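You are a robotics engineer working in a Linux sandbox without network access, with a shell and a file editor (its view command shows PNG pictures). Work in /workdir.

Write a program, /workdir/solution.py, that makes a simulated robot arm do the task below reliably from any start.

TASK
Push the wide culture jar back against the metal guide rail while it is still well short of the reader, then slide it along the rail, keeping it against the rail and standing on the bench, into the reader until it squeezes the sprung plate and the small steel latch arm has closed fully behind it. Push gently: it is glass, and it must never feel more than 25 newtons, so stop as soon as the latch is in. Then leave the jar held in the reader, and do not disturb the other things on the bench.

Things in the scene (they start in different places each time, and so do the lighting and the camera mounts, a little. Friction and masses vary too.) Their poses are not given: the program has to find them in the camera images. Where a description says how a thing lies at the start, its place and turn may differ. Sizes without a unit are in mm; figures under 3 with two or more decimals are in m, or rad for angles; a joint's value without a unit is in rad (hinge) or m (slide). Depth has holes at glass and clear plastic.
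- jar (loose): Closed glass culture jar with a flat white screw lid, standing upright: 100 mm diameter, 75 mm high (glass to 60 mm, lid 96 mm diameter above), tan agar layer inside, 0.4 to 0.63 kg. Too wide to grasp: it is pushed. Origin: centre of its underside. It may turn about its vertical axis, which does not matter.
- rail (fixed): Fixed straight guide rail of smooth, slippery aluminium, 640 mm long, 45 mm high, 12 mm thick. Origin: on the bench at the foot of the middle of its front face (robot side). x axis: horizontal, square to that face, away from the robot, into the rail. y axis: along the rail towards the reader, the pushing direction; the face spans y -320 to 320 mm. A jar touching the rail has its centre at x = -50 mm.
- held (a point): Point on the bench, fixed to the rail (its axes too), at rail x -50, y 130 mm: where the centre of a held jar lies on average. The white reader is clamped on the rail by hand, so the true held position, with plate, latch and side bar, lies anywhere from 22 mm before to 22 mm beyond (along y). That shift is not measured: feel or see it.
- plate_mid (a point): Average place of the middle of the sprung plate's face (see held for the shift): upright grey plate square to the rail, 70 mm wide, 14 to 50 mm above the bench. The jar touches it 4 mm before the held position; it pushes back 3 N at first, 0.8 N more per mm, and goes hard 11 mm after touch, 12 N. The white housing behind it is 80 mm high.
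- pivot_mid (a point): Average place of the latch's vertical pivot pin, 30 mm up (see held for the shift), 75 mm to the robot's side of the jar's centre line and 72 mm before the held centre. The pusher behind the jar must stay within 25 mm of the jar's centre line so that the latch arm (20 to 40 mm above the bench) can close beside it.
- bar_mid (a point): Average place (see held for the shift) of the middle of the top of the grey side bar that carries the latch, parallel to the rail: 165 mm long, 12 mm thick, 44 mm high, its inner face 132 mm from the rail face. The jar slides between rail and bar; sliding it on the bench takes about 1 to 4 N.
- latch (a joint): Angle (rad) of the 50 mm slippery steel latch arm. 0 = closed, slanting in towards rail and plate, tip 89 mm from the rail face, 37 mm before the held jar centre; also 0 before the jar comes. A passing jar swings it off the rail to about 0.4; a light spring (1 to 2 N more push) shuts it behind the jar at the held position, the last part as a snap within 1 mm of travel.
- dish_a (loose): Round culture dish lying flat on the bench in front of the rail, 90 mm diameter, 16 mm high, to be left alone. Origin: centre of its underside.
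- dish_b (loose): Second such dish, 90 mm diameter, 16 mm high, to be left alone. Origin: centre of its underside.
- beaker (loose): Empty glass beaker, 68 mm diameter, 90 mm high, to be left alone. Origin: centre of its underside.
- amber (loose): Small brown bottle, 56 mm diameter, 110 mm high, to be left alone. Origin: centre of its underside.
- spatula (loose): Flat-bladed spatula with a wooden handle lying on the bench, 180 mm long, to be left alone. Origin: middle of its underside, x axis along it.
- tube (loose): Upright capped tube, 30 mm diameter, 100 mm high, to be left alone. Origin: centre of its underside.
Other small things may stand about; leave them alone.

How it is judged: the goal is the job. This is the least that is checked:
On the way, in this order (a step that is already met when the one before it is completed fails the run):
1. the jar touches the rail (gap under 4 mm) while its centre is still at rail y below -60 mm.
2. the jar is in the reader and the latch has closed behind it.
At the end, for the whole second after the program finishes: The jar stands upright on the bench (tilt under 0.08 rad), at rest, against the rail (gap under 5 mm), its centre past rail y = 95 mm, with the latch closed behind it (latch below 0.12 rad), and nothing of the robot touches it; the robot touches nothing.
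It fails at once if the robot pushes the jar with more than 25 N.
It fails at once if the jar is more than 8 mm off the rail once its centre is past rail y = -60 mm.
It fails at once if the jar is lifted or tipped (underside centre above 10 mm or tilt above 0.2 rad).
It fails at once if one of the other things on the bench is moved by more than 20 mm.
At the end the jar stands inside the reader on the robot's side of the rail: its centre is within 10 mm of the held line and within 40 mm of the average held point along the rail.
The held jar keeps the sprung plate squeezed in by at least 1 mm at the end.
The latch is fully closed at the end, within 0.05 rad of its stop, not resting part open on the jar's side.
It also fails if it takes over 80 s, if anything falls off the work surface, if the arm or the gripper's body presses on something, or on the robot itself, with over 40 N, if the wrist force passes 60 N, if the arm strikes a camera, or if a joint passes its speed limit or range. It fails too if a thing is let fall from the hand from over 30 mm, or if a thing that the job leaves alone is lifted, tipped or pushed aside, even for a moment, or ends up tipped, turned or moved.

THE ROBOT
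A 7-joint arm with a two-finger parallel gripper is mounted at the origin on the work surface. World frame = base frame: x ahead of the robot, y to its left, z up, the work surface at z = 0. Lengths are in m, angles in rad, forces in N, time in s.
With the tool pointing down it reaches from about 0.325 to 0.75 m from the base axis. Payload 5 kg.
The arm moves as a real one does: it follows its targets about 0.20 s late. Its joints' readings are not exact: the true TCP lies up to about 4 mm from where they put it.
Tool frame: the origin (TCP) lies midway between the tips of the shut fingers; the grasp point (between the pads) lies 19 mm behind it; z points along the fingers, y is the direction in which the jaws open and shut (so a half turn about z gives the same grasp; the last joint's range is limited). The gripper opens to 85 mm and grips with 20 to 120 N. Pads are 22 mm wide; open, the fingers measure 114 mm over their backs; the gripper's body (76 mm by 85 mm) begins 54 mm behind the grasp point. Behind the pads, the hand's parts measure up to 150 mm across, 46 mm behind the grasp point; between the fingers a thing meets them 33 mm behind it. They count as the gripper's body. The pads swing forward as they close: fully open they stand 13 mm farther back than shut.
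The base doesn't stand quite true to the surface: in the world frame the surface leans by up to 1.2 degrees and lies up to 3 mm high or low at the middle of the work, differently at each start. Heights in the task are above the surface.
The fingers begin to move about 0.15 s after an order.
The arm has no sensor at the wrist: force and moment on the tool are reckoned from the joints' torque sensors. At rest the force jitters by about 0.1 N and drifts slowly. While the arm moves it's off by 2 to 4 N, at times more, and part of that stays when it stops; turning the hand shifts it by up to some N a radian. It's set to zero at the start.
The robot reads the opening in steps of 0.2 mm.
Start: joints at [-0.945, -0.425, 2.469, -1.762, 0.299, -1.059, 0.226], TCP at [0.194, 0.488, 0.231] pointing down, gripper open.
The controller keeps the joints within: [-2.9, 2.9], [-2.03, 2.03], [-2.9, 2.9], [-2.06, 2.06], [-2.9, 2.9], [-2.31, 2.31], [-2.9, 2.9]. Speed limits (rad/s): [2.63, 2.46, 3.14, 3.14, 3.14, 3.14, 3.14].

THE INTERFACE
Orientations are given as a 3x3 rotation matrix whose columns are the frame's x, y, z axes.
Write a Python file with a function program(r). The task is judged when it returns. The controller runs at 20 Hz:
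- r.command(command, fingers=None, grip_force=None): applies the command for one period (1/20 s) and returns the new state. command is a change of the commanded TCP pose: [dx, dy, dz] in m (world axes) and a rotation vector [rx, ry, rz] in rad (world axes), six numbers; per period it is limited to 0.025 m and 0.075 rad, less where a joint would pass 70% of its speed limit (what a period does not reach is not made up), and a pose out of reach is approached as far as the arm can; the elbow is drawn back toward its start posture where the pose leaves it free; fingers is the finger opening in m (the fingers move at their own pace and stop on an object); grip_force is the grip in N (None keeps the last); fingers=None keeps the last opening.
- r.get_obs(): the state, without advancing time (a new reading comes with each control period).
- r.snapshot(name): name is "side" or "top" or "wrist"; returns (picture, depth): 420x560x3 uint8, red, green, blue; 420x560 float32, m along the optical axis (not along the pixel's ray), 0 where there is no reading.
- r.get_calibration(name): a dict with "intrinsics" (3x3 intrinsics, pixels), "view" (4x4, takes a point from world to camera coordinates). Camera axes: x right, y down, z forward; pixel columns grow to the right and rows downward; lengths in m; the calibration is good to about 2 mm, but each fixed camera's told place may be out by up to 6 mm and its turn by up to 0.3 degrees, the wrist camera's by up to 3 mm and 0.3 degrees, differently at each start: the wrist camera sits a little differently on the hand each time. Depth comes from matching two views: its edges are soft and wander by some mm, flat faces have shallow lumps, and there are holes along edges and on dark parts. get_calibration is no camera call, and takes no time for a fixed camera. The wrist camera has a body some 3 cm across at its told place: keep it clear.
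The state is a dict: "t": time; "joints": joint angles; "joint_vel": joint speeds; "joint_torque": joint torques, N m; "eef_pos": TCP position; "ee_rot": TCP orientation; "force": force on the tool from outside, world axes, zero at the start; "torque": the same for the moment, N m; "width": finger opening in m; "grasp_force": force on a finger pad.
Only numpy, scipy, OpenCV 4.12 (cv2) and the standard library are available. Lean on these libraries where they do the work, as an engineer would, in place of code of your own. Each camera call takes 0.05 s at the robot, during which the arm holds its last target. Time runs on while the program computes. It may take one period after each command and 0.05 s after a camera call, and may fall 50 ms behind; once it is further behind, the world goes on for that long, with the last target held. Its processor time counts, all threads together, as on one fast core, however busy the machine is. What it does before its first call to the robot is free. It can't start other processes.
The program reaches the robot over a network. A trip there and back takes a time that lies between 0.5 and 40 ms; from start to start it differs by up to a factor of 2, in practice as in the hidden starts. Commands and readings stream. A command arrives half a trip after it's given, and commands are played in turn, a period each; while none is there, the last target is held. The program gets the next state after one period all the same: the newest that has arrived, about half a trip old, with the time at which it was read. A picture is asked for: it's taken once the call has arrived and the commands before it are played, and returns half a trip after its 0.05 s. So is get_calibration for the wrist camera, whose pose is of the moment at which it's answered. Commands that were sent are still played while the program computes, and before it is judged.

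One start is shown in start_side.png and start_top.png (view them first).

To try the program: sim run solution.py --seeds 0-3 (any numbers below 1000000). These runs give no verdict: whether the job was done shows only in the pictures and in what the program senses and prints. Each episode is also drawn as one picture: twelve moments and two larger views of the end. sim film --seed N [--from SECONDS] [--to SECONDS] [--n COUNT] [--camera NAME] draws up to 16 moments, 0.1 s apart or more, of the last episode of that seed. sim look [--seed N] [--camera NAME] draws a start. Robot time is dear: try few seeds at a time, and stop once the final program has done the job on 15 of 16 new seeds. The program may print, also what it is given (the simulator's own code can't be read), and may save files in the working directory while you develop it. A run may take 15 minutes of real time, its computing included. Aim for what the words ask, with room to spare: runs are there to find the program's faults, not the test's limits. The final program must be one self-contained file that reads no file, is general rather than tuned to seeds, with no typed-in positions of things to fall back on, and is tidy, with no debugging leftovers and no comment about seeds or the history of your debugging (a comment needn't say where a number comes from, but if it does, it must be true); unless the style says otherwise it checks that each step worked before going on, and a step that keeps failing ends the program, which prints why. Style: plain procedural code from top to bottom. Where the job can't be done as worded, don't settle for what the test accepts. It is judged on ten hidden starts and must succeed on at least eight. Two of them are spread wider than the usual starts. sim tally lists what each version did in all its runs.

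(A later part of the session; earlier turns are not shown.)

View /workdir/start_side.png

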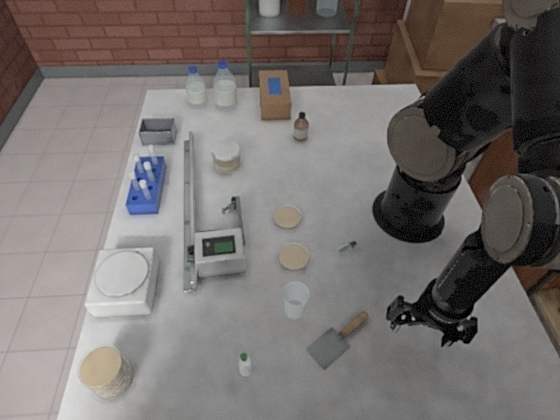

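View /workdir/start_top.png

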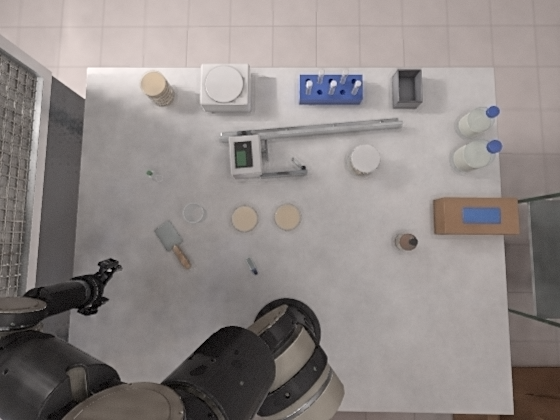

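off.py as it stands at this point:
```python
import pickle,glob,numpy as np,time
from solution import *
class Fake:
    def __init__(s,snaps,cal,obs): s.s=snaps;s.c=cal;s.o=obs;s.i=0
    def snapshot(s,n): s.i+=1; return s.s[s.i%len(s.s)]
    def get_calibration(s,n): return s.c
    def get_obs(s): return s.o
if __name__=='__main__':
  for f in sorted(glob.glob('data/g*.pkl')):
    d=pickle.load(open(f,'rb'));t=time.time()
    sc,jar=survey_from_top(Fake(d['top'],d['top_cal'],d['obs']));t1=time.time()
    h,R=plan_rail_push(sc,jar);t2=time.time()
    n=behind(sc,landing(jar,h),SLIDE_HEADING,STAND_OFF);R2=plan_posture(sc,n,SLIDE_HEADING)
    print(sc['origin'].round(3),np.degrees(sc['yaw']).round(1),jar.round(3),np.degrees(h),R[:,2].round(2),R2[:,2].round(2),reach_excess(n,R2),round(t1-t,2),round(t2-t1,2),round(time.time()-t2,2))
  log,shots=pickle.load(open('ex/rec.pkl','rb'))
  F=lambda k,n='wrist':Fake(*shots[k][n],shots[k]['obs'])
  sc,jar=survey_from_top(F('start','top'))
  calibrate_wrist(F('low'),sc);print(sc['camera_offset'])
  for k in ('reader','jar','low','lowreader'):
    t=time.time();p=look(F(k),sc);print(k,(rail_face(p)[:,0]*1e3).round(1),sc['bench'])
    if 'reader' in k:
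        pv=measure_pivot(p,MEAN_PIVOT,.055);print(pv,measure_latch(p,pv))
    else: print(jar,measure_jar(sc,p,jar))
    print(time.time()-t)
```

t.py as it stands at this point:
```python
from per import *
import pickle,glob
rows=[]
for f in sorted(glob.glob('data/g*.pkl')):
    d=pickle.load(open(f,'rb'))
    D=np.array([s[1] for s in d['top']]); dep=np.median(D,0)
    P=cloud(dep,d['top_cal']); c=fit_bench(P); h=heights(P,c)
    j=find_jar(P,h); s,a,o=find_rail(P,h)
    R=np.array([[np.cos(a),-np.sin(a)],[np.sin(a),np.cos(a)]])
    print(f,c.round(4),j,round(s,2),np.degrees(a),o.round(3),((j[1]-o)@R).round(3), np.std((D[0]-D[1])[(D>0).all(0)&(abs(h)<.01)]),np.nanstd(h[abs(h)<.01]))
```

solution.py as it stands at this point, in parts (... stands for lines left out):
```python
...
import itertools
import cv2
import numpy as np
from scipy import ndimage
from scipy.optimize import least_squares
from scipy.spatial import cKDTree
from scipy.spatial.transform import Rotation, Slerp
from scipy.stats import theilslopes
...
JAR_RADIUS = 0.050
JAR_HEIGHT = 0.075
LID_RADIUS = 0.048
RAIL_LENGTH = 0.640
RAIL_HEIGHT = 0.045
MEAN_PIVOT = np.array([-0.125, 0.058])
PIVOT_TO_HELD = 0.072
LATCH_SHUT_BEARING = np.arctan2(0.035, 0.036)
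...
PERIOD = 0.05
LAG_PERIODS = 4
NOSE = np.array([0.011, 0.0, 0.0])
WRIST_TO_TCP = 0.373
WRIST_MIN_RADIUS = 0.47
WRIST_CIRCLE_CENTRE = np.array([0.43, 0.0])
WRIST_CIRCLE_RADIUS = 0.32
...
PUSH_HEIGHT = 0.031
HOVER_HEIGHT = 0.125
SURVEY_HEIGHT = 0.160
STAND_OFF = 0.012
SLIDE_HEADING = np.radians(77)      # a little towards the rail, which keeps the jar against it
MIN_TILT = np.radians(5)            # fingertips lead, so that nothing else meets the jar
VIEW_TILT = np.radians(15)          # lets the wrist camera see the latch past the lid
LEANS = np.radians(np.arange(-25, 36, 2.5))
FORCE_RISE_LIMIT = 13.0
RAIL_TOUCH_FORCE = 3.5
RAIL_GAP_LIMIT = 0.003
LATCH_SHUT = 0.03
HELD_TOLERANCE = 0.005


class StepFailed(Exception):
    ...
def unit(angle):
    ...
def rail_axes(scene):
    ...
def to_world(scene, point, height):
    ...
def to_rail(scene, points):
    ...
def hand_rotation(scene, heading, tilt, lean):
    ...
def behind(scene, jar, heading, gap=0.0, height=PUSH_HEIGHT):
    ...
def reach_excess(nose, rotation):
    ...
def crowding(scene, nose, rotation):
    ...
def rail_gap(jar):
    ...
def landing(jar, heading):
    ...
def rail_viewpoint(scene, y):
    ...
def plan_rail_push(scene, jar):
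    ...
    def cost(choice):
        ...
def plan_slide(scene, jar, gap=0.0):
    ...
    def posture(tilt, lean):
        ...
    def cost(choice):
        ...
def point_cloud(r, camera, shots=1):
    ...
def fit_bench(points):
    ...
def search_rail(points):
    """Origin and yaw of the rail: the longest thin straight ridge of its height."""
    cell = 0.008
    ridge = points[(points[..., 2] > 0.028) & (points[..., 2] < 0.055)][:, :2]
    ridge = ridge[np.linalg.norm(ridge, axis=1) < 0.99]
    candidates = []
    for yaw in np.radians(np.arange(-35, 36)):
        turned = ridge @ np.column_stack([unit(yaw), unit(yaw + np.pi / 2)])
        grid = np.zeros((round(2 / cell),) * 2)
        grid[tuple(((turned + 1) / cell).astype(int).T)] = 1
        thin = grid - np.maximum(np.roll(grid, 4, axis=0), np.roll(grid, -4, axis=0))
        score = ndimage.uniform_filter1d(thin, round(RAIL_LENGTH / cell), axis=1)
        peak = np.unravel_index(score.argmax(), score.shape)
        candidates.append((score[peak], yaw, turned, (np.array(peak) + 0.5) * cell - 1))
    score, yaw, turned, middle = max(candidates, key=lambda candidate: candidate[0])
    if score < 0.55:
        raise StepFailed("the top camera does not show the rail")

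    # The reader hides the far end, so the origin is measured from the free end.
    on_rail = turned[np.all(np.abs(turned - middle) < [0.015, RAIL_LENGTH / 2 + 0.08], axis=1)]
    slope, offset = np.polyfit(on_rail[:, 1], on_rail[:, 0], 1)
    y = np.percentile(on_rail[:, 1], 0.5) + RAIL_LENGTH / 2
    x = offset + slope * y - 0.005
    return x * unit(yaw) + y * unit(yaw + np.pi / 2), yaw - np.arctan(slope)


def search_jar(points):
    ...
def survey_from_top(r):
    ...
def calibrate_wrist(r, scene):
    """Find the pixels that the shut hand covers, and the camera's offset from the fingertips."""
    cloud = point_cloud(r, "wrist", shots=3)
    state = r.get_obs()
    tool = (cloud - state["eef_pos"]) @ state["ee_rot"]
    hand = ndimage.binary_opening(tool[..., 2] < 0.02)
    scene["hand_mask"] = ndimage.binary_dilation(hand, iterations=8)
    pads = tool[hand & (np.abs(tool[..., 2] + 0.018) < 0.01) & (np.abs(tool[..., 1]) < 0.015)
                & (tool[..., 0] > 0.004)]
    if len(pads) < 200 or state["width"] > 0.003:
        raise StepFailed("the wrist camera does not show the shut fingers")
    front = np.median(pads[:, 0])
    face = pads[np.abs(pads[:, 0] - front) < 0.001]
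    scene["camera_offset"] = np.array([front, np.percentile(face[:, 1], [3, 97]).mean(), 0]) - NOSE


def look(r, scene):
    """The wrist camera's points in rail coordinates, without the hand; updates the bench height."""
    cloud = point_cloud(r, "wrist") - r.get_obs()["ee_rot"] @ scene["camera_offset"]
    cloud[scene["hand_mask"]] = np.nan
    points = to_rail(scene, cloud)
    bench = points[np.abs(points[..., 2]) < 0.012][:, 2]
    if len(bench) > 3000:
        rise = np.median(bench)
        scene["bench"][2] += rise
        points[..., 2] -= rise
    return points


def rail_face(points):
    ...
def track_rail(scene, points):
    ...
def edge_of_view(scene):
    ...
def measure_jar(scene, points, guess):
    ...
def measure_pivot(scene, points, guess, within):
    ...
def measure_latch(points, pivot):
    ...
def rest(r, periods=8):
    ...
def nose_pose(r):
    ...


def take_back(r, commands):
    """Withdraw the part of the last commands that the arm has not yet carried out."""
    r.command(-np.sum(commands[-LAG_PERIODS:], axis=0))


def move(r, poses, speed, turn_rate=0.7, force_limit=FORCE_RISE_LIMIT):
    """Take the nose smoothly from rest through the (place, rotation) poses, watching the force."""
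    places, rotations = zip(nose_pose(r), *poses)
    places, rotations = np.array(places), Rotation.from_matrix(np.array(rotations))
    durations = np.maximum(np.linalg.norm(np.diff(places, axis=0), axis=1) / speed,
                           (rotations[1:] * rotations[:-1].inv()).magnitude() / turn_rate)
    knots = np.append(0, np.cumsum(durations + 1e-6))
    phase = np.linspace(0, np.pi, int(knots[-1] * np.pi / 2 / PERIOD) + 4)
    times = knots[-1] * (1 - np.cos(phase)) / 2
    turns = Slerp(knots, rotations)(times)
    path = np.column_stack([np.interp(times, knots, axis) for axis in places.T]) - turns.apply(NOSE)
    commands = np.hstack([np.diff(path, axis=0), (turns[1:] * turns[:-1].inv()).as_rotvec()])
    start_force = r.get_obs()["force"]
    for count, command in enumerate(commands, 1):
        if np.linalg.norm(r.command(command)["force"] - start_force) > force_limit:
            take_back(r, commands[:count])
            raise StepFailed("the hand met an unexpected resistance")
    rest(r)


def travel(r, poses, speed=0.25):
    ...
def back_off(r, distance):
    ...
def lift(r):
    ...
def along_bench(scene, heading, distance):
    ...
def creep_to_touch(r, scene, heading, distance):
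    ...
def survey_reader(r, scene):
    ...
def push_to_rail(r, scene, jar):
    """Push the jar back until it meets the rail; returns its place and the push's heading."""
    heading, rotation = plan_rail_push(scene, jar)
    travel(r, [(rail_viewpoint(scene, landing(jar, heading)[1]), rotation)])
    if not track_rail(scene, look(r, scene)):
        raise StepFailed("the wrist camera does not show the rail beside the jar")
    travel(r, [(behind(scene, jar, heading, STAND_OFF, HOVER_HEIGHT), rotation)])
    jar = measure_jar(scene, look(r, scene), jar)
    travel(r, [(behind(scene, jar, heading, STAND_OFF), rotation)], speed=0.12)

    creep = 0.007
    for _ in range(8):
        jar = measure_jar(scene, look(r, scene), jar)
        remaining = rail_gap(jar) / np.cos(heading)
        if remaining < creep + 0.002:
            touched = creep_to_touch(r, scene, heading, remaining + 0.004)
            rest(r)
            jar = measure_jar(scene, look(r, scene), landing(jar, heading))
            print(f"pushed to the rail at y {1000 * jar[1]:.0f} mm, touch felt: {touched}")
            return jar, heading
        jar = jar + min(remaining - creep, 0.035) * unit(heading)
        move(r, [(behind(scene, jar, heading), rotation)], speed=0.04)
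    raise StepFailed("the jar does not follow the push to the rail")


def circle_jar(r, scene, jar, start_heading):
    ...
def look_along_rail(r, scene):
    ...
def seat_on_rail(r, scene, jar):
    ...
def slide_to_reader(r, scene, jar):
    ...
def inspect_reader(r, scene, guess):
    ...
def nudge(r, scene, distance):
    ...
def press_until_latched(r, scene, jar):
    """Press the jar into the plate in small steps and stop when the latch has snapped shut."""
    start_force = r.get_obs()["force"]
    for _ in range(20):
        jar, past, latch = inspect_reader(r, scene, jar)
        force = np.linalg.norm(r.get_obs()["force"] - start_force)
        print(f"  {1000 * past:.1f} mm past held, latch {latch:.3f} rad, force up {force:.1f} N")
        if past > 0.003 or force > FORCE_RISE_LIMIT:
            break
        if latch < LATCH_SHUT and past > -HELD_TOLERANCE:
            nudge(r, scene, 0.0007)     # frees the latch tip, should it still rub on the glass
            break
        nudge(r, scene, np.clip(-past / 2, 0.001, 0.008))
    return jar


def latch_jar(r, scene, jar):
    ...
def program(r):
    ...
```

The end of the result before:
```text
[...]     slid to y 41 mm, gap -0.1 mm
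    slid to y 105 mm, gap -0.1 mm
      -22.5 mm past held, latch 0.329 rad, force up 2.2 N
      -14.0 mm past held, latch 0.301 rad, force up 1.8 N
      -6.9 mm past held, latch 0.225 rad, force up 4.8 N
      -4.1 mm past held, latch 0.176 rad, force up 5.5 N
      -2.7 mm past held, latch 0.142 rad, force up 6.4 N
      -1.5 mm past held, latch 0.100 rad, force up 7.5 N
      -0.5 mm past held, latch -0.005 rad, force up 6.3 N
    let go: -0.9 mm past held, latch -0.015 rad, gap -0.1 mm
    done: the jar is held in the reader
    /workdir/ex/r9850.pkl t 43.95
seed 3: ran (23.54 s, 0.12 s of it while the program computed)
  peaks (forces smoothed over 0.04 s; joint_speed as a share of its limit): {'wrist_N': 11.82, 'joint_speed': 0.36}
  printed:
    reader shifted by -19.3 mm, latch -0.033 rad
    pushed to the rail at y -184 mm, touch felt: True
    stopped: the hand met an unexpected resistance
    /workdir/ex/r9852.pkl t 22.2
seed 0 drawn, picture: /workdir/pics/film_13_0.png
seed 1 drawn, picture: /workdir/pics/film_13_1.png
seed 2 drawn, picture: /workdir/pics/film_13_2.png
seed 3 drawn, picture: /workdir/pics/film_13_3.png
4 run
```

```bash
cd /workdir; cat > an2.py <<'E'
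import pickle,sys,numpy as np
for f in sys.argv[1:]:
    log,sh=pickle.load(open(f,'rb')); print(f)
    k=max(k for k,(c,o) in enumerate(log) if abs(np.linalg.norm(c[:3])-.00015)<1e-6 and not c[3:].any())
    for c,o in log[k-50:k-10:5]+log[k-10:k+42:2]: print(round(o['t'],2),(c[:3]*1e3).round(2),(o['eef_pos']*1e3).round(1),o['force'].round(1))
E
python3 an2.py ex/r9848.pkl ex/r9849.pkl ex/r9852.pkl
```

```text
ex/r9848.pkl
14.81 [ 0.15 -0.01 -0.  ] [ 486.1 -159.4   31.4] [-1.6 -1.7  0.9]
15.06 [ 0.15 -0.01 -0.  ] [ 486.8 -159.4   31.3] [-1.9 -2.   1.5]
15.31 [ 0.15 -0.01 -0.  ] [ 487.6 -159.5   31.3] [-1.8 -3.2  1.7]
15.56 [ 0.15 -0.01 -0.  ] [ 488.3 -159.5   31.3] [-2.3 -4.   1.2]
15.81 [ 0.15 -0.01 -0.  ] [ 489.1 -159.6   31.3] [-0.9 -2.9  0.7]
16.06 [ 0.15 -0.01 -0.  ] [ 489.8 -159.7   31.3] [-1.2 -1.9  0.8]
16.31 [ 0.15 -0.01 -0.  ] [ 490.6 -159.7   31.3] [-1.9 -2.1  1.4]
16.56 [ 0.15 -0.01 -0.  ] [ 491.3 -159.8   31.3] [-1.1 -1.8  1.1]
16.81 [ 0.15 -0.01 -0.  ] [ 492.1 -159.9   31.3] [-1.6 -1.4  0. ]
16.91 [ 0.15 -0.01 -0.  ] [ 492.4 -159.9   31.3] [-0.8 -2.2  0.7]
17.01 [ 0.15 -0.01 -0.  ] [ 492.7 -159.9   31.3] [-0.9 -3.   0.7]
17.11 [ 0.15 -0.01 -0.  ] [ 492.9 -160.    31.3] [-2.2 -2.1  2.2]
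17.21 [ 0.15 -0.01 -0.  ] [ 493.  -160.    31.3] [-4.1 -2.   3. ]
17.31 [ 0.15 -0.01 -0.  ] [ 493.1 -160.    31.3] [-6.7 -2.5  4.6]
17.41 [0. 0. 0.] [ 493.1 -160.    31.2] [-8.2 -3.1  6. ]
17.51 [0. 0. 0.] [ 493.1 -160.    31.2] [-8.2 -3.6  7.1]
17.61 [0. 0. 0.] [ 493.1 -160.    31.2] [-8.5 -3.2  7. ]
17.71 [0. 0. 0.] [ 493.1 -160.    31.2] [-8.5 -3.5  6.9]
17.94 [-0.06  0.01  0.01] [ 493.1 -160.    31.2] [-8.4 -3.3  6.9]
18.04 [-0.32  0.04  0.03] [ 493.1 -160.    31.2] [-8.3 -3.2  7. ]
18.14 [-0.57  0.07  0.05] [ 493.1 -160.    31.2] [-8.3 -3.3  7.2]
18.24 [-0.82  0.11  0.07] [ 492.9 -160.    31.2] [-2.2 -3.2  0.9]
18.34 [ 3.04 -0.39 -0.28] [ 492.2 -160.6   31.1] [ 1.7 -5.3 -1.5]
18.44 [0. 0. 0.] [ 491.  -160.6   31.4] [ 1.9 -4.8  0.1]
18.54 [0. 0. 0.] [ 491.6 -160.4   31.9] [ 2.8 -3.9  0.9]
18.64 [0. 0. 0.] [ 492.6 -160.4   31.8] [ 1.6 -3.7 -0.1]
18.74 [0. 0. 0.] [ 492.5 -160.2   31.5] [ 0.9 -3.6 -0.6]
18.84 [-0.35  0.04  0.  ] [ 492.4 -160.1   31.2] [ 1.3 -3.4 -0.8]
18.94 [-0.69  0.09  0.  ] [ 492.4 -160.    31.2] [ 2.2 -4.1 -0.5]
19.04 [-0.77  0.1   0.  ] [ 492.4 -159.9   31.2] [ 2.7 -4.4 -0.7]
19.14 [-0.55  0.07  0.  ] [ 491.  -159.8   31.1] [ 3.  -3.1 -0.5]
19.24 [-0.12  0.02  0.  ] [ 489.5 -159.6   31.1] [ 2.7 -1.7 -0.3]
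19.34 [0. 0. 0.] [ 488.7 -159.3   31.5] [ 2.2 -2.7 -1.6]
19.44 [0. 0. 0.] [ 488.3 -159.2   31.8] [ 2.6 -3.1 -2. ]
ex/r9849.pkl
16.17 [0. 0. 0.] [588.  -59.2  28.2] [-7.3  0.   0.2]
16.55 [ 0.15  0.01 -0.  ] [588.1 -59.   28.5] [-7.4  0.1 -1.3]
16.8 [ 0.15  0.01 -0.  ] [589.1 -58.9  28.6] [-7.5 -0.2 -0.7]
17.05 [ 0.15  0.01 -0.  ] [590.2 -58.9  28.7] [-7.   0.1 -0.4]
17.3 [ 0.15  0.01 -0.  ] [590.9 -58.8  28.7] [-7.1  1.1 -0.2]
17.55 [ 0.15  0.01 -0.  ] [591.5 -58.9  28.5] [-7.   1.1  1.8]
17.8 [ 0.15  0.01 -0.  ] [592.1 -58.8  28.5] [-7.1  2.1  2.3]
18.05 [ 0.15  0.01 -0.  ] [592.9 -58.7  28.4] [-7.1  2.   2.4]
18.3 [ 0.15  0.01 -0.  ] [593.6 -58.6  28.4] [-6.2  0.5  2.9]
18.4 [ 0.15  0.01 -0.  ] [593.9 -58.6  28.4] [-6.6  0.4  3.3]
18.5 [ 0.15  0.01 -0.  ] [594.2 -58.6  28.4] [-7.3  0.4  3.3]
18.6 [ 0.15  0.01 -0.  ] [594.5 -58.5  28.4] [-8.   0.3  3.1]
18.7 [ 0.15  0.01 -0.  ] [594.5 -58.6  28.3] [-9.4  0.6  5.3]
18.8 [ 0.15  0.01 -0.  ] [594.6 -58.6  28.3] [-11.4   0.2   6.9]
18.9 [0. 0. 0.] [594.7 -58.6  28.3] [-13.6   0.    9.6]
19.0 [0. 0. 0.] [594.6 -58.6  28.2] [-12.   -0.4   9.1]
19.1 [0. 0. 0.] [594.6 -58.6  28.1] [-9.8 -1.4  6.9]
19.2 [0. 0. 0.] [594.5 -58.5  28. ] [-8.5 -1.7  6. ]
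19.43 [-0.07 -0.01  0.  ] [594.6 -58.5  28. ] [-10.2  -2.4   6.3]
19.53 [-0.33 -0.03  0.01] [594.6 -58.5  28. ] [-10.3  -2.8   5.8]
19.63 [-0.59 -0.05  0.01] [594.6 -58.5  28. ] [-9.7 -2.2  6. ]
19.73 [-0.84 -0.08  0.02] [594.4 -58.6  28. ] [-7.  -1.2  3.5]
19.83 [-1.09 -0.1   0.02] [593.9 -58.9  28. ] [-3.4 -1.4 -0.1]
19.93 [-1.33 -0.12  0.03] [592.3 -59.6  28.2] [-2.  -0.7 -0.1]
20.03 [-1.56 -0.14  0.03] [590.4 -59.8  28.4] [-1.6 -0.3 -0.2]
20.13 [ 0.31 -1.47 -0.03] [588.  -59.8  28.7] [-1.1  1.3 -1. ]
20.23 [ 0.36 -1.63 -0.04] [585.7 -59.4  28.7] [-2.2 -0.  -1.3]
20.33 [ 0.4  -1.78 -0.04] [584.9 -59.   28.5] [-0.9  1.7 -2.5]
20.43 [0. 0. 0.] [585.  -61.3  28.3] [-0.1  1.4 -2.1]
20.53 [0. 0. 0.] [584.5 -64.9  29.1] [-0.4  0.7  1. ]
20.63 [0. 0. 0.] [585.2 -65.5  30.1] [-1.4 -1.6  0.6]
20.73 [0. 0. 0.] [584.8 -61.7  28.9] [-3.  -0.5  1.8]
20.83 [-0.12 -0.02  0.  ] [584.  -60.   27.7] [-2.4 -1.5  0.7]
20.93 [-0.55 -0.08  0.  ] [583.7 -60.4  27.7] [-2.  -0.9  0.1]
ex/r9852.pkl
17.17 [0.15 0.   0.  ] [ 563.3 -252.7   31.3] [-4.4 -1.6 -3.9]
17.42 [0.15 0.   0.  ] [ 563.8 -252.7   31.2] [-4.9 -0.6 -1.4]
17.67 [0.15 0.   0.  ] [ 564.5 -252.8   31.2] [-3.9 -1.2 -1.6]
17.92 [0.15 0.   0.  ] [ 565.3 -252.7   31.2] [-3.2 -0.3 -1.1]
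18.17 [0.15 0.   0.  ] [ 566.  -252.7   31.3] [-2.6 -1.5 -0.8]
18.42 [0.15 0.   0.  ] [ 566.8 -252.7   31.3] [-1.6 -3.  -0.7]
18.67 [0.15 0.   0.  ] [ 567.5 -252.7   31.3] [-1.7 -2.1 -1.3]
18.92 [0.15 0.   0.  ] [ 568.3 -252.6   31.3] [-1.7 -1.7 -0.9]
19.17 [0.15 0.   0.  ] [ 569.  -252.6   31.3] [-2.  -2.3 -1.6]
19.27 [0.15 0.   0.  ] [ 569.3 -252.6   31.3] [-2.9 -2.4 -0.4]
19.37 [0.15 0.   0.  ] [ 569.6 -252.6   31.3] [-2.9 -2.3 -0.5]
19.47 [0.15 0.   0.  ] [ 569.8 -252.6   31.3] [-4.2 -2.4  0.4]
19.57 [0.15 0.   0.  ] [ 569.9 -252.6   31.3] [-6.5 -2.3  1.8]
19.67 [0.15 0.   0.  ] [ 569.9 -252.6   31.2] [-8.5 -2.1  3.5]
19.77 [0. 0. 0.] [ 570.  -252.7   31.2] [-10.2  -1.6   5.4]
19.87 [0. 0. 0.] [ 570.  -252.7   31.2] [-9.7 -0.9  6.1]
19.97 [0. 0. 0.] [ 570.  -252.7   31.2] [-9.8 -0.8  6.3]
20.07 [0. 0. 0.] [ 570.  -252.7   31.2] [-9.8 -0.6  6.2]
20.3 [-0.08  0.    0.  ] [ 570.  -252.7   31.2] [-9.7 -0.7  6.4]
20.4 [-0.38  0.01  0.  ] [ 570.  -252.7   31.2] [-9.7 -0.6  6.2]
20.5 [-0.69  0.01  0.  ] [ 570.  -252.7   31.2] [-9.4 -0.6  6.1]
20.6 [-0.98  0.01  0.  ] [ 569.7 -253.    31.1] [-1.9 -1.4  0.2]
20.7 [-1.26  0.02  0.  ] [ 568.8 -253.8   31.1] [-0.6 -1.6 -0.5]
20.8 [-1.53  0.02  0.  ] [ 566.8 -254.1   31.3] [ 0.2 -1.9 -2.3]
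20.9 [ 5.86 -0.09 -0.01] [ 564.7 -253.6   31.4] [ 2.1 -2.2 -2.6]
21.0 [0. 0. 0.] [ 562.8 -252.8   31.7] [ 1.1 -1.6 -2.9]
21.1 [0. 0. 0.] [ 565.  -252.1   32.5] [-0.8 -2.5 -2.4]
21.2 [0. 0. 0.] [ 566.  -251.6   31.7] [-0.4 -2.1 -1.3]
21.3 [0. 0. 0.] [ 565.5 -251.7   30.6] [-0.6 -2.9  0.5]
21.4 [-0.36 -0.01  0.  ] [ 565.4 -251.9   30.5] [ 0.2 -3.2 -0.2]
21.5 [-0.7  -0.01  0.  ] [ 565.5 -252.1   30.7] [ 0.2 -2.8 -0.8]
21.6 [-0.77 -0.01  0.  ] [ 565.7 -252.    31.1] [-0.2 -2.8 -0.9]
21.7 [-0.55 -0.01  0.  ] [ 564.3 -252.4   31.3] [ 1.  -2.3 -0.9]
21.8 [-0.12 -0.    0.  ] [ 562.8 -253.1   31.6] [ 1.8 -1.2 -0.5]
```

```bash
cd /workdir; python3 - <<'E'
s=open('solution.py').read()
def rep(a,b):
    global s
    assert s.count(a)==1,a
    s=s.replace(a,b)
rep('''            rest(r)
            jar = measure_jar(scene, look(r, scene), landing''','''            rest(r, LAG_PERIODS)
            back_off(r, 0.004)
            jar = measure_jar(scene, look(r, scene), landing''')
rep("FORCE_RISE_LIMIT = 13.0\n","COLLISION_FORCE = 16.0\nPRESS_FORCE_LIMIT = 13.0\n")
rep("force_limit=FORCE_RISE_LIMIT","force_limit=COLLISION_FORCE")
rep("force > FORCE_RISE_LIMIT","force > PRESS_FORCE_LIMIT")
open('solution.py','w').write(s)
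E
cat > an3.py <<'E'
import pickle,sys,numpy as np
for f in sys.argv[1:]:
    log,sh=pickle.load(open(f,'rb'))
    F=np.array([o['force'] for c,o in log]);C=np.array([c for c,o in log]);Q=np.array([o['joints'] for c,o in log]);mv=abs(C).sum(1)>0
    st=np.where(mv[1:]&~mv[:-1])[0]+1;out=[]
    for a in st:
        b=a
        while b<len(mv) and mv[b]: b+=1
        out.append(np.linalg.norm(F[a:b]-F[a-1],axis=1).max())
    print(f,np.round(out).astype(int),'qmin',Q.min(0).round(2))
E
rm ex/r98*; cat solution.py tail.py > dbg.py; sim run dbg.py --seeds 0,1,3,8; python3 an3.py ex/r[0-9]*
```

```text
seed 0: ran (45.38 s, 0.81 s of it while the program computed)
  peaks (forces smoothed over 0.04 s; joint_speed as a share of its limit): {'wrist_N': 11.84, 'joint_speed': 0.36}
  printed:
    reader shifted by 11.2 mm, latch -0.021 rad
    pushed to the rail at y -173 mm, touch felt: True
    gap to the rail -0.3 mm
    slid to y -116 mm, gap -0.3 mm
    slid to y -57 mm, gap -0.4 mm
    slid to y 1 mm, gap -0.4 mm
    slid to y 60 mm, gap -0.3 mm
    slid to y 119 mm, gap -0.4 mm
      -21.9 mm past held, latch 0.324 rad, force up 1.4 N
      -14.6 mm past held, latch 0.307 rad, force up 2.7 N
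      -7.1 mm past held, latch 0.230 rad, force up 3.0 N
      -4.4 mm past held, latch 0.182 rad, force up 4.4 N
      -2.1 mm past held, latch 0.101 rad, force up 3.1 N
      -1.0 mm past held, latch -0.006 rad, force up 3.1 N
    let go: -0.7 mm past held, latch -0.013 rad, gap -0.5 mm
    done: the jar is held in the reader
    /workdir/ex/r15108.pkl t 44.0
seed 1: ran (44.97 s, 0.46 s of it while the program computed)
  peaks (forces smoothed over 0.04 s; joint_speed as a share of its limit): {'wrist_N': 13.23, 'joint_speed': 0.35}
  printed:
    reader shifted by -17.0 mm, latch -0.031 rad
    pushed to the rail at y -158 mm, touch felt: True
    gap to the rail -0.8 mm
    slid to y -96 mm, gap -0.8 mm
    slid to y -34 mm, gap -0.8 mm
    slid to y 29 mm, gap -0.9 mm
    slid to y 91 mm, gap -0.8 mm
      -21.1 mm past held, latch 0.336 rad, force up 0.2 N
      -13.1 mm past held, latch 0.291 rad, force up 2.4 N
      -6.5 mm past held, latch 0.224 rad, force up 1.6 N
      -3.6 mm past held, latch 0.170 rad, force up 3.1 N
      -1.8 mm past held, latch 0.114 rad, force up 5.0 N
      -0.7 mm past held, latch 0.041 rad, force up 5.1 N
      -0.0 mm past held, latch -0.013 rad, force up 5.6 N
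    let go: -0.8 mm past held, latch -0.018 rad, gap -0.9 mm
    done: the jar is held in the reader
    /workdir/ex/r15111.pkl t 43.6
seed 3: ran (46.9 s, 0.72 s of it while the program computed)
  peaks (forces smoothed over 0.04 s; joint_speed as a share of its limit): {'wrist_N': 11.82, 'joint_speed': 0.36}
  printed:
    reader shifted by -19.3 mm, latch -0.033 rad
    pushed to the rail at y -184 mm, touch felt: True
    gap to the rail 0.3 mm
    slid to y -117 mm, gap 0.2 mm
    slid to y -49 mm, gap 0.4 mm
    slid to y 19 mm, gap 0.3 mm
    slid to y 54 mm, gap 0.3 mm
    slid to y 89 mm, gap 0.2 mm
      -21.5 mm past held, latch 0.322 rad, force up 0.5 N
      -13.3 mm past held, latch 0.289 rad, force up 1.7 N
      -6.8 mm past held, latch 0.226 rad, force up 1.5 N
      -4.1 mm past held, latch 0.178 rad, force up 1.7 N
      -2.2 mm past held, latch 0.128 rad, force up 5.3 N
      -1.2 mm past held, latch 0.088 rad, force up 5.7 N
      -0.4 mm past held, latch -0.012 rad, force up 8.4 N
    let go: -1.0 mm past held, latch -0.024 rad, gap 0.4 mm
    done: the jar is held in the reader
    /workdir/ex/r15110.pkl t 45.5333
seed 8: ran (46.04 s, 0.65 s of it while the program computed)
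  peaks (forces smoothed over 0.04 s; joint_speed as a share of its limit): {'wrist_N': 9.29, 'joint_speed': 0.61}
  printed:
    reader shifted by 12.0 mm, latch -0.010 rad
    pushed to the rail at y -173 mm, touch felt: True
    gap to the rail -0.1 mm
    slid to y -114 mm, gap -0.2 mm
    slid to y -56 mm, gap -0.1 mm
    slid to y 3 mm, gap -0.1 mm
    slid to y 62 mm, gap 0.0 mm
    slid to y 122 mm, gap -0.0 mm
      -21.2 mm past held, latch 0.335 rad, force up 0.2 N
      -13.1 mm past held, latch 0.302 rad, force up 0.7 N
      -6.4 mm past held, latch 0.232 rad, force up 1.6 N
      -3.5 mm past held, latch 0.175 rad, force up 2.7 N
      -1.8 mm past held, latch 0.120 rad, force up 2.7 N
      -0.7 mm past held, latch 0.067 rad, force up 3.4 N
      -0.0 mm past held, latch -0.011 rad, force up 5.3 N
    let go: -0.2 mm past held, latch -0.018 rad, gap 0.0 mm
    done: the jar is held in the reader
    /workdir/ex/r15112.pkl t 44.6667
seed 0 drawn, picture: /workdir/pics/film_17_0.png
seed 1 drawn, picture: /workdir/pics/film_17_1.png
seed 3 drawn, picture: /workdir/pics/film_17_3.png
seed 8 drawn, picture: /workdir/pics/film_17_8.png
4 run
ex/r15108.pkl [ 6  9  4  4  7  8 13 10  8  4  4  4  6  4  3  3  3  1  2 11  3] qmin [-2.89 -1.03  2.45 -1.96  0.25 -1.06 -2.12]
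ex/r15110.pkl [ 5  5  5  3  5  5 10 11  5  8  5  6  5  4  3  2  2  4  1  2  1 13  4] qmin [-2.9  -1.09  2.33 -1.91  0.26 -1.1  -1.98]
ex/r15111.pkl [ 5  4  5  4  5  4 10 11  7  6  6  4  5  2  2  1  0  1  0  1 12  6] qmin [-2.9  -1.05  2.4  -2.    0.28 -1.06 -1.8 ]
ex/r15112.pkl [ 5  1  5  4  4  4  3  6  8  5  4  4  3  5  5  3  3  1  2  1  0  0 12  4] qmin [-2.89 -1.07  2.37 -2.06  0.21 -1.24 -2.17]
```

View /workdir/pics/film_17_8.png

View /workdir/pics/film_17_3.png

```bash
cd /workdir; sim tally; cat solution.py | sed -n '1,60p;285,480p'
```

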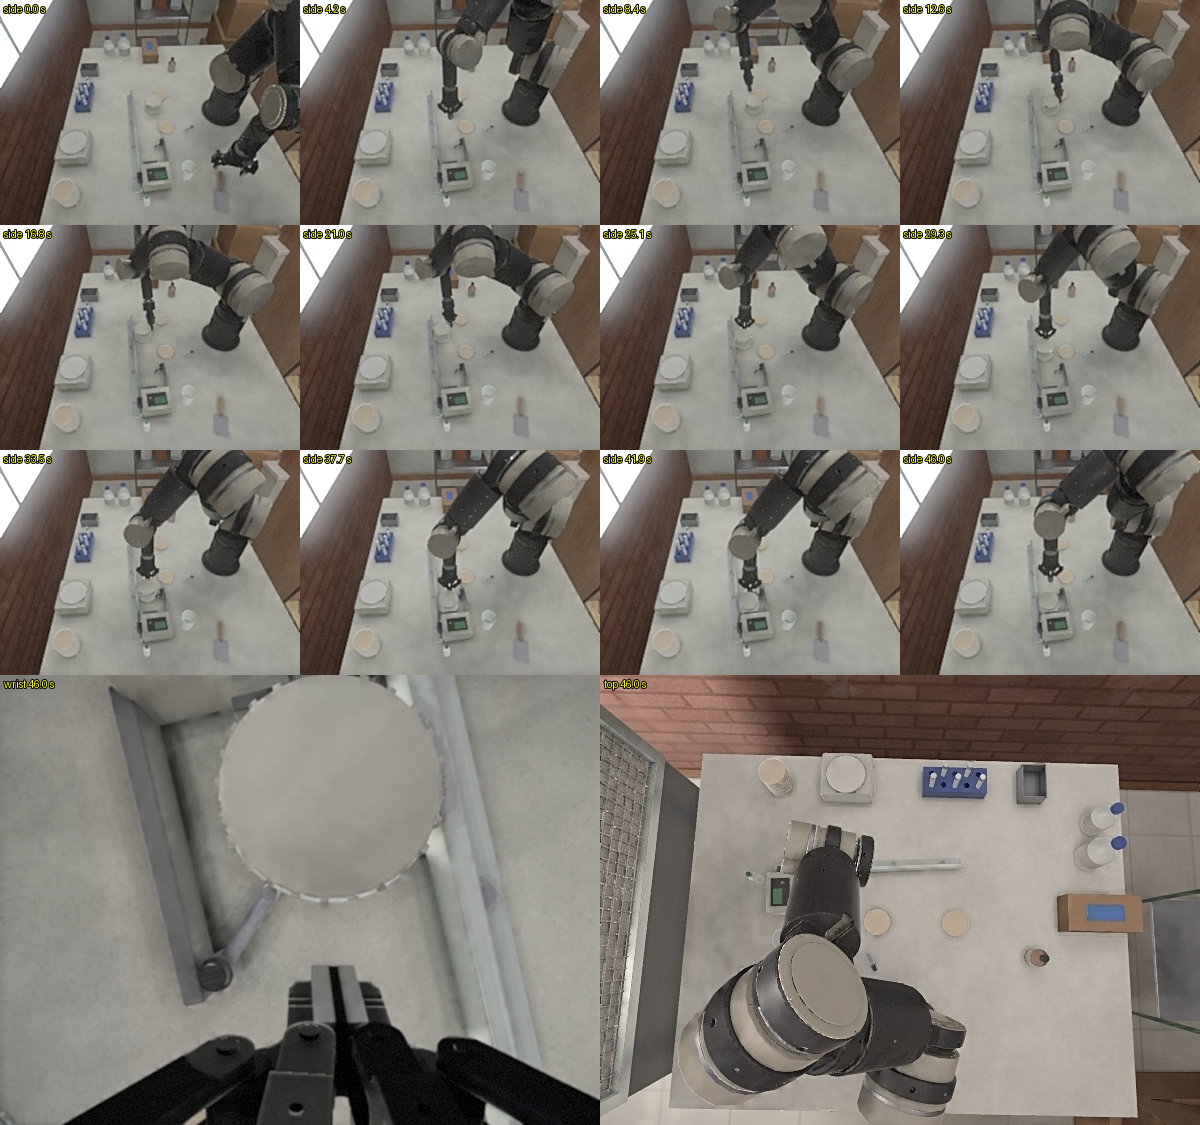

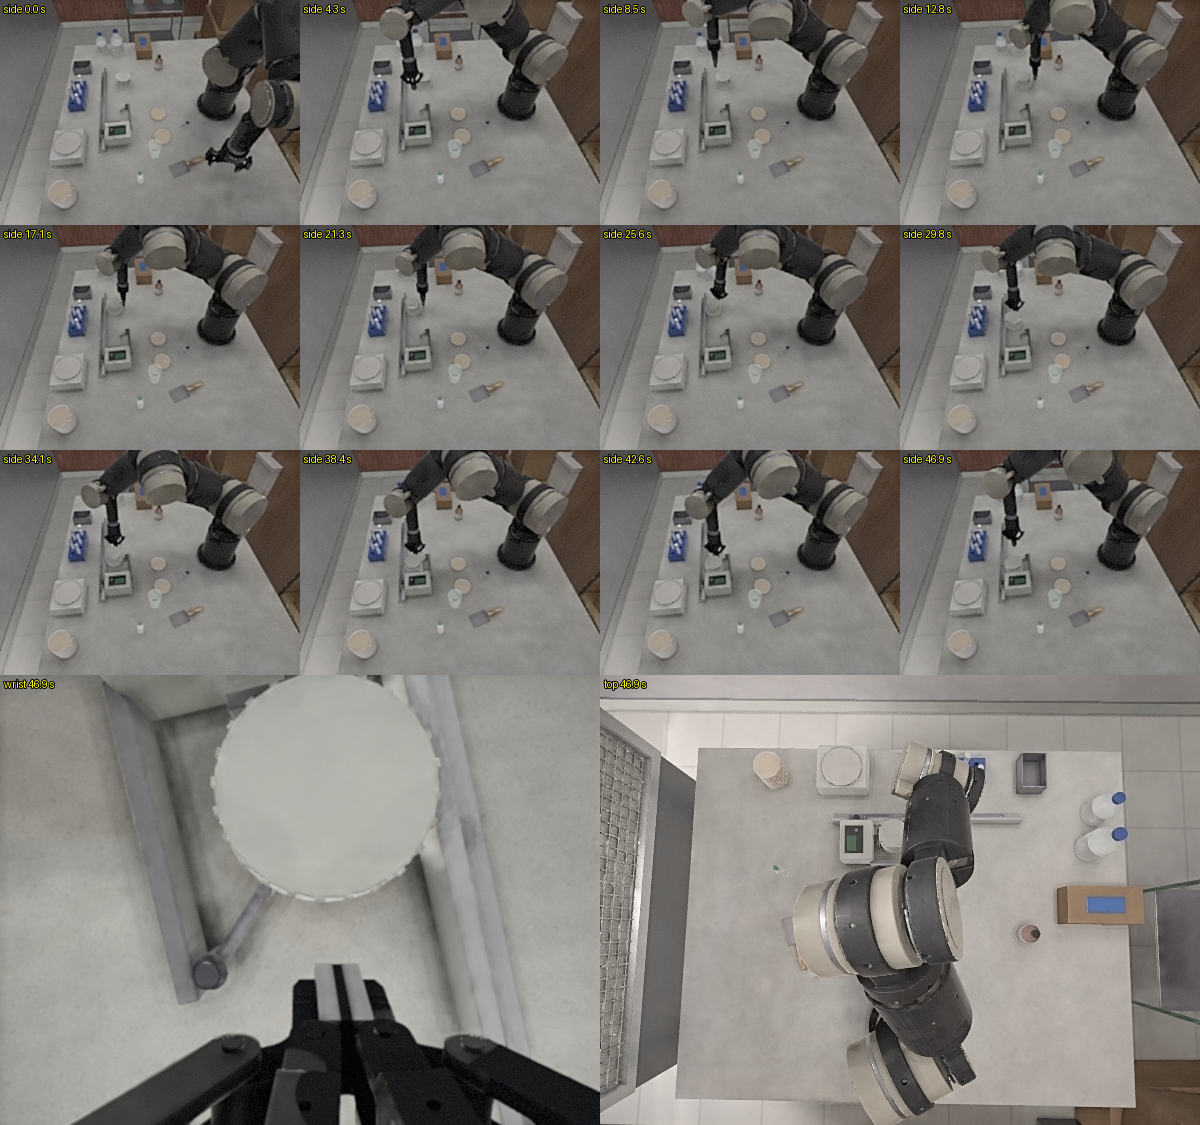

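```text
version 1, grab.py: 6 runs, on seeds 0-5; peak wrist force 0 N, highest fall 0 mm, largest shift of a thing to be left alone 0 mm
version 2, ex1.py: 1 runs, on seeds 5; peak wrist force 2 N, highest fall 0 mm, largest shift of a thing to be left alone 0 mm
version 3, dbg.py: 2 runs, on seeds 4-5; peak wrist force 13 N, highest fall 0 mm, largest shift of a thing to be left alone 0 mm
version 4, dbg.py: 4 runs, on seeds 0-3; peak wrist force 13 N, highest fall 0 mm, largest shift of a thing to be left alone 0 mm
version 5, dbg.py: 4 runs, on seeds 0-1,3,8; peak wrist force 13 N, highest fall 0 mm, largest shift of a thing to be left alone 0 mm
The program as it stands hasn't run.
"""Push the culture jar against the guide rail, then along it into the reader until it latches.

The top camera gives the rough layout. The shut fingers then push low on the glass in short
stretches, and between them the wrist camera measures the jar, the rail and the latch.

Units are m, rad, N and s. Points on the bench are in rail coordinates: x into the rail from its
front face, y along it towards the reader. The "nose" is the front edge of the shut fingertips.
"""
import itertools

import cv2
import numpy as np
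from scipy import ndimage
from scipy.optimize import least_squares
from scipy.spatial import cKDTree
from scipy.spatial.transform import Rotation, Slerp
from scipy.stats import theilslopes

# Sizes of the jar, the rail and the reader.
JAR_RADIUS = 0.050
JAR_HEIGHT = 0.075
LID_RADIUS = 0.048
RAIL_LENGTH = 0.640
RAIL_HEIGHT = 0.045
MEAN_PIVOT = np.array([-0.125, 0.058])
PIVOT_TO_HELD = 0.072
LATCH_SHUT_BEARING = np.arctan2(0.035, 0.036)

# The robot. Its elbow keeps the wrist outside one circle, its base joint inside another.
PERIOD = 0.05
LAG_PERIODS = 4
NOSE = np.array([0.011, 0.0, 0.0])
WRIST_TO_TCP = 0.373
WRIST_MIN_RADIUS = 0.47
WRIST_CIRCLE_CENTRE = np.array([0.43, 0.0])
WRIST_CIRCLE_RADIUS = 0.32

# The way of pushing.
PUSH_HEIGHT = 0.031
HOVER_HEIGHT = 0.125
SURVEY_HEIGHT = 0.160
STAND_OFF = 0.012
SLIDE_HEADING = np.radians(77)      # a little towards the rail, which keeps the jar against it
MIN_TILT = np.radians(5)            # fingertips lead, so that nothing else meets the jar
VIEW_TILT = np.radians(15)          # lets the wrist camera see the latch past the lid
LEANS = np.radians(np.arange(-25, 36, 2.5))
COLLISION_FORCE = 16.0
PRESS_FORCE_LIMIT = 13.0
RAIL_TOUCH_FORCE = 3.5
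RAIL_GAP_LIMIT = 0.003
LATCH_SHUT = 0.03
HELD_TOLERANCE = 0.005


class StepFailed(Exception):
    """A step did not work; the message says why."""


# ---------------------------------------------------------------- geometry



def edge_of_view(scene):
    """Pixels next to the hand or the picture's border, where outlines are cut off."""
    return ndimage.binary_dilation(scene["hand_mask"], iterations=4, border_value=1)


def measure_jar(scene, points, guess):
    """Centre of the lid, from the part of its rim that is in view."""
    level = ((np.abs(points[..., 2] - JAR_HEIGHT) < 0.005)
             & (np.linalg.norm(points[..., :2] - guess, axis=-1) < LID_RADIUS + 0.02))
    lid = ndimage.binary_opening(ndimage.binary_fill_holes(level), iterations=2)
    rim = points[lid & ~ndimage.binary_erosion(lid) & level & ~edge_of_view(scene)][:, :2]
    if len(rim) < 100:
        raise StepFailed("the wrist camera does not show the jar")
    fit = least_squares(lambda centre: 1000 * (np.linalg.norm(rim - centre, axis=1) - LID_RADIUS),
                        guess, loss="soft_l1")
    if np.median(np.abs(fit.fun)) > 2:
        raise StepFailed("what the wrist camera shows is not an upright jar")
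    return fit.x


def measure_pivot(scene, points, guess, within):
    """Centre of the latch pin's head, just above the side bar; None unless it is in full view."""
    level = ((np.abs(points[..., 2] - 0.049) < 0.003)
             & (np.linalg.norm(points[..., :2] - guess, axis=-1) < within))
    labels, count = ndimage.label(ndimage.binary_opening(level, iterations=2))
    if count == 0:
        return None
    head = labels == 1 + np.bincount(labels.ravel())[1:].argmax()
    low, high = np.percentile(points[head][:, :2], [2, 98], axis=0)
    if np.any(head & edge_of_view(scene)) or np.any(np.abs(high - low - 0.012) > 0.004):
        return None
    return (low + high) / 2


def measure_latch(points, pivot):
    """The latch arm's angle from shut."""
    arm = points[np.abs(points[..., 2] - 0.036) < 0.006][:, :2] - pivot
    angle = np.arctan2(arm[:, 1], arm[:, 0]) - LATCH_SHUT_BEARING
    angle = angle[(np.abs(np.linalg.norm(arm, axis=1) - 0.028) < 0.012) & (np.abs(angle - 0.17) < 0.45)]
    if len(angle) < 60:
        raise StepFailed("the wrist camera does not show the latch arm")
    return np.median(angle)


# ---------------------------------------------------------------- moving

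def rest(r, periods=8):
    for _ in range(periods):
        state = r.command(np.zeros(6))
    return state


def nose_pose(r):
    state = r.get_obs()
    return state["eef_pos"] + state["ee_rot"] @ NOSE, state["ee_rot"]


def take_back(r, commands):
    """Withdraw the part of the last commands that the arm has not yet carried out."""
    r.command(-np.sum(commands[-LAG_PERIODS:], axis=0))


def move(r, poses, speed, turn_rate=0.7, force_limit=COLLISION_FORCE):
    """Take the nose smoothly from rest through the (place, rotation) poses, watching the force."""
    places, rotations = zip(nose_pose(r), *poses)
    places, rotations = np.array(places), Rotation.from_matrix(np.array(rotations))
    durations = np.maximum(np.linalg.norm(np.diff(places, axis=0), axis=1) / speed,
                           (rotations[1:] * rotations[:-1].inv()).magnitude() / turn_rate)
    knots = np.append(0, np.cumsum(durations + 1e-6))
    phase = np.linspace(0, np.pi, int(knots[-1] * np.pi / 2 / PERIOD) + 4)
    times = knots[-1] * (1 - np.cos(phase)) / 2
    turns = Slerp(knots, rotations)(times)
    path = np.column_stack([np.interp(times, knots, axis) for axis in places.T]) - turns.apply(NOSE)
    commands = np.hstack([np.diff(path, axis=0), (turns[1:] * turns[:-1].inv()).as_rotvec()])
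    start_force = r.get_obs()["force"]
    for count, command in enumerate(commands, 1):
        if np.linalg.norm(r.command(command)["force"] - start_force) > force_limit:
            take_back(r, commands[:count])
            raise StepFailed("the hand met an unexpected resistance")
    rest(r)


def travel(r, poses, speed=0.25):
    """Move through free space and check that the nose has arrived."""
    for _ in range(3):
        move(r, poses, speed)
        poses = poses[-1:]
        if np.linalg.norm(nose_pose(r)[0] - poses[0][0]) < 0.004:
            return
    raise StepFailed("the arm cannot reach the place it needs")


def back_off(r, distance):
    """Draw the nose straight back from the jar; the force may drop freely on the way."""
    nose, rotation = nose_pose(r)
    facing = rotation[:, 0] * [1, 1, 0]
    move(r, [(nose - distance * facing / np.linalg.norm(facing), rotation)], 0.02, force_limit=np.inf)


def lift(r):
    nose, rotation = nose_pose(r)
    move(r, [(nose + [0, 0, HOVER_HEIGHT - PUSH_HEIGHT], rotation)], speed=0.15)


def along_bench(scene, heading, distance):
    """World displacement over the bench."""
    return to_world(scene, distance * unit(heading), 0) - to_world(scene, np.zeros(2), 0)


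def creep_to_touch(r, scene, heading, distance):
    """Push on slowly, at most `distance`, until the force rises; say if it did."""
    stride = 0.00015
    command = np.append(along_bench(scene, heading, stride), np.zeros(3))
    pushes = []
    for _ in range(int(distance / stride) + LAG_PERIODS):
        pushes.append(-r.command(command)["force"] @ command[:3] / stride)
        sliding = np.median(pushes[LAG_PERIODS:20] if len(pushes) > 8 else pushes)
        if np.mean(pushes[-2:]) > sliding + RAIL_TOUCH_FORCE:
            take_back(r, [command] * LAG_PERIODS)
            return True
    return False


# ---------------------------------------------------------------- the steps of the job

def survey_reader(r, scene):
    """Shut the fingers, look at the reader from above and measure the rail, the pin and the latch."""
    r.command(np.zeros(6), fingers=0.0, grip_force=40)
    goal = rail_viewpoint(scene, MEAN_PIVOT[1] - 0.03)
    start, start_rotation = nose_pose(r)
    rotation = hand_rotation(scene, np.pi / 2, VIEW_TILT, 0.0)
    via = (start + goal) / 2
    via[:2] *= (np.linalg.norm(start[:2]) + np.linalg.norm(goal[:2])) / 2 / np.linalg.norm(via[:2])
    via_rotation = Rotation.from_matrix([start_rotation, rotation]).mean().as_matrix()
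    travel(r, [(via, via_rotation), (goal, rotation)], speed=0.3)
    calibrate_wrist(r, scene)

    face = rail_face(look(r, scene))
    if len(face) < 8:
        raise StepFailed("the wrist camera does not show the rail")
    slope, offset = theilslopes(face[:, 0], face[:, 1], method="joint")[:2]
    scene["origin"] = scene["origin"] + offset * unit(scene["yaw"])
    scene["yaw"] -= np.arctan(slope)

    points = look(r, scene)
    scene["pivot"] = measure_pivot(scene, points, MEAN_PIVOT, within=0.055)
    if scene["pivot"] is None:
        raise StepFailed("the wrist camera does not show the latch pin")
    latch = measure_latch(points, scene["pivot"])
    print(f"reader shifted by {1000 * (scene['pivot'][1] - MEAN_PIVOT[1]):.1f} mm, latch {latch:.3f} rad")
    if abs(latch) > 0.1:
        raise StepFailed("the latch of the empty reader is not shut")


def push_to_rail(r, scene, jar):
    """Push the jar back until it meets the rail; returns its place and the push's heading."""
    heading, rotation = plan_rail_push(scene, jar)
    travel(r, [(rail_viewpoint(scene, landing(jar, heading)[1]), rotation)])
    if not track_rail(scene, look(r, scene)):
        raise StepFailed("the wrist camera does not show the rail beside the jar")
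    travel(r, [(behind(scene, jar, heading, STAND_OFF, HOVER_HEIGHT), rotation)])
    jar = measure_jar(scene, look(r, scene), jar)
    travel(r, [(behind(scene, jar, heading, STAND_OFF), rotation)], speed=0.12)

    creep = 0.007
    for _ in range(8):
        jar = measure_jar(scene, look(r, scene), jar)
        remaining = rail_gap(jar) / np.cos(heading)
        if remaining < creep + 0.002:
            touched = creep_to_touch(r, scene, heading, remaining + 0.004)
            rest(r, LAG_PERIODS)
            back_off(r, 0.004)
            jar = measure_jar(scene, look(r, scene), landing(jar, heading))
            print(f"pushed to the rail at y {1000 * jar[1]:.0f} mm, touch felt: {touched}")
            return jar, heading
        jar = jar + min(remaining - creep, 0.035) * unit(heading)
        move(r, [(behind(scene, jar, heading), rotation)], speed=0.04)
    raise StepFailed("the jar does not follow the push to the rail")


def circle_jar(r, scene, jar, start_heading):
    """Take the nose round the jar, clear of the glass, to where the slide begins."""
    end_heading, end_rotation = plan_slide(scene, jar, STAND_OFF)
    headings = np.linspace(start_heading, end_heading, 6)
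    places = [behind(scene, jar, heading, STAND_OFF) for heading in headings]
    ends = Rotation.from_matrix([nose_pose(r)[1], end_rotation])
    rotations = Slerp([0, 1], ends)(np.linspace(0, 1, len(places))).as_matrix()
    travel(r, list(zip(places, rotations)), speed=0.06)


def look_along_rail(r, scene):
    """Take a look and bring the rail and the latch pin up to date where they are in view."""
    points = look(r, scene)
    track_rail(scene, points)
```

```bash
cd /workdir; python3 - <<'E'
s=open('solution.py').read()
def rep(a,b):
    global s
    assert s.count(a)==1,a
    s=s.replace(a,b)
rep('''    creep = 0.007
    for _ in range(8):
        jar = measure_jar(scene, look(r, scene), jar)
        remaining = rail_gap(jar) / np.cos(heading)
        if remaining < creep + 0.002:
            touched = creep_to_touch(r, scene, heading, remaining + 0.004)
            rest(r, LAG_PERIODS)
            back_off(r, 0.004)
            jar = measure_jar(scene, look(r, scene), landing(jar, heading))
            print(f"pushed to the rail at y {1000 * jar[1]:.0f} mm, touch felt: {touched}")
            return jar, heading
        jar = jar + min(remaining - creep, 0.035) * unit(heading)
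        move(r, [(behind(scene, jar, heading), rotation)], speed=0.04)
    raise StepFailed("the jar does not follow the push to the rail")
''','''    jar = measure_jar(scene, look(r, scene), jar)

    for _ in range(8):
        jar = jar + np.clip(rail_gap(jar) - CREEP_GAP, 0.0, 0.035) * unit(heading)
        move(r, [(behind(scene, jar, heading), rotation)], speed=0.04)
        jar = measure_jar(scene, look(r, scene), jar)
        if rail_gap(jar) < CREEP_GAP + 0.003:
            break
    else:
        raise StepFailed("the jar does not follow the push to the rail")

    touched = creep_to_touch(r, scene, heading, rail_gap(jar) / np.cos(heading) + 0.004)
    rest(r, LAG_PERIODS)
    back_off(r, 0.004)
    jar = measure_jar(scene, look(r, scene), landing(jar, heading))
    print(f"pushed to the rail at y {1000 * jar[1]:.0f} mm, touch felt: {touched}")
    return jar, heading
''')
rep("speed=0.12)\n\n    jar","speed=0.12)\n    jar")
rep("STAND_OFF = 0.012\n","STAND_OFF = 0.012\nCREEP_GAP = 0.007                   # the last of the way to the rail is done by feel\n")
rep("thin = grid - np.maximum(np.roll(grid, 4, axis=0), np.roll(grid, -4, axis=0))","thin = grid - (np.roll(grid, 4, axis=0) + np.roll(grid, -4, axis=0)) / 2")
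rep("""    y = np.percentile(on_rail[:, 1], 0.5) + RAIL_LENGTH / 2
""","""    along = np.sort(on_rail[on_rail[:, 1] < middle[1], 1])
    unbroken = np.split(along, 1 + np.flatnonzero(np.diff(along) > 0.04))[-1]
    y = unbroken[0] + RAIL_LENGTH / 2
""")
rep("ndimage.binary_dilation(hand, iterations=8)","ndimage.binary_fill_holes(ndimage.binary_dilation(hand, iterations=8))")
rep("""        state = r.command(np.zeros(6))
    return state
""","""        r.command(np.zeros(6))
""")
rep('''def look(r, scene):''','''def look(r, scene, shots=1):''')
rep('point_cloud(r, "wrist") -','point_cloud(r, "wrist", shots) -')
rep('''    points = look(r, scene)
    scene["pivot"] =''','''    points = look(r, scene, shots=3)
    scene["pivot"] =''')
open('solution.py','w').write(s)
E
cat > rep.py <<'E'
import pickle,sys,glob,numpy as np,cv2
from solution import *
from off import Fake
for f in sorted(glob.glob('data/g*.pkl')):
    d=pickle.load(open(f,'rb')); sc,jar=survey_from_top(Fake(d['top'],d['top_cal'],d['obs'])); print(sc['origin'].round(3),np.degrees(sc['yaw']).round(1),jar.round(3))
for f in glob.glob('ex/r[0-9]*'):
  log,sh=pickle.load(open(f,'rb'))
  F=lambda k:Fake([(None,sh[k][2]/2e4)],sh[k][3],sh[k][4])
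  sc,jar=survey_from_top(F(0)); calibrate_wrist(F(1),sc)
  face=rail_face(look(F(2),sc)); sl,of=theilslopes(face[:,0],face[:,1],method='joint')[:2]; sc['origin']=sc['origin']+of*unit(sc['yaw']);sc['yaw']-=np.arctan(sl)
  p=look(F(3),sc);pv=measure_pivot(sc,p,MEAN_PIVOT,.055)
  d=np.linalg.norm(p[...,:2]-pv,axis=-1)
  bar=p[(abs(p[...,0]+.138)<.004)&(d>.012)&(d<.06)&(p[...,2]>.035)][:,2]
  print(f,sc['camera_offset'].round(4),len(face),np.degrees(sl).round(2),pv.round(4),'head',np.nanpercentile(p[d<.004][:,2]*1e3,[5,50,95]).round(1),'bar',np.percentile(bar*1e3,[50,95]).round(1),len(rail_face(look(F(4),sc))))
E
python3 rep.py; python3 -m pyflakes solution.py 2>&1 | head -3; awk 'length>105' solution.py
```

```text
[0.574 0.009] -5.1 [-0.104 -0.212]
[ 0.677 -0.073] 0.7 [-0.122 -0.182]
[ 0.618 -0.002] -6.1 [-0.091 -0.168]
[0.687 0.103] 4.9 [-0.12  -0.146]
[0.707 0.005] -2.9 [-0.122 -0.189]
[0.597 0.045] -5.5 [-0.124 -0.149]
ex/r15111.pkl [-0.0023 -0.0007  0.    ] 20 -0.37 [-0.1254  0.0467] head [47.  48.  49.1] bar [43.8 44.9] 31
ex/r15108.pkl [-0.0025  0.0023  0.    ] 19 -0.51 [-0.1255  0.0731] head [47. 48. 49.] bar [43.8 45. ] 34
ex/r15110.pkl [-0.0008  0.0013  0.    ] 19 -0.1 [-0.1251  0.0455] head [46.6 47.8 48.9] bar [43.8 44.9] 30
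ex/r15112.pkl [-0.0017  0.0004  0.    ] 20 0.29 [-0.1254  0.0763] head [46.6 47.8 48.8] bar [43.7 44.9] 21
    print(f"reader shifted by {1000 * (scene['pivot'][1] - MEAN_PIVOT[1]):.1f} mm, latch {latch:.3f} rad")
```

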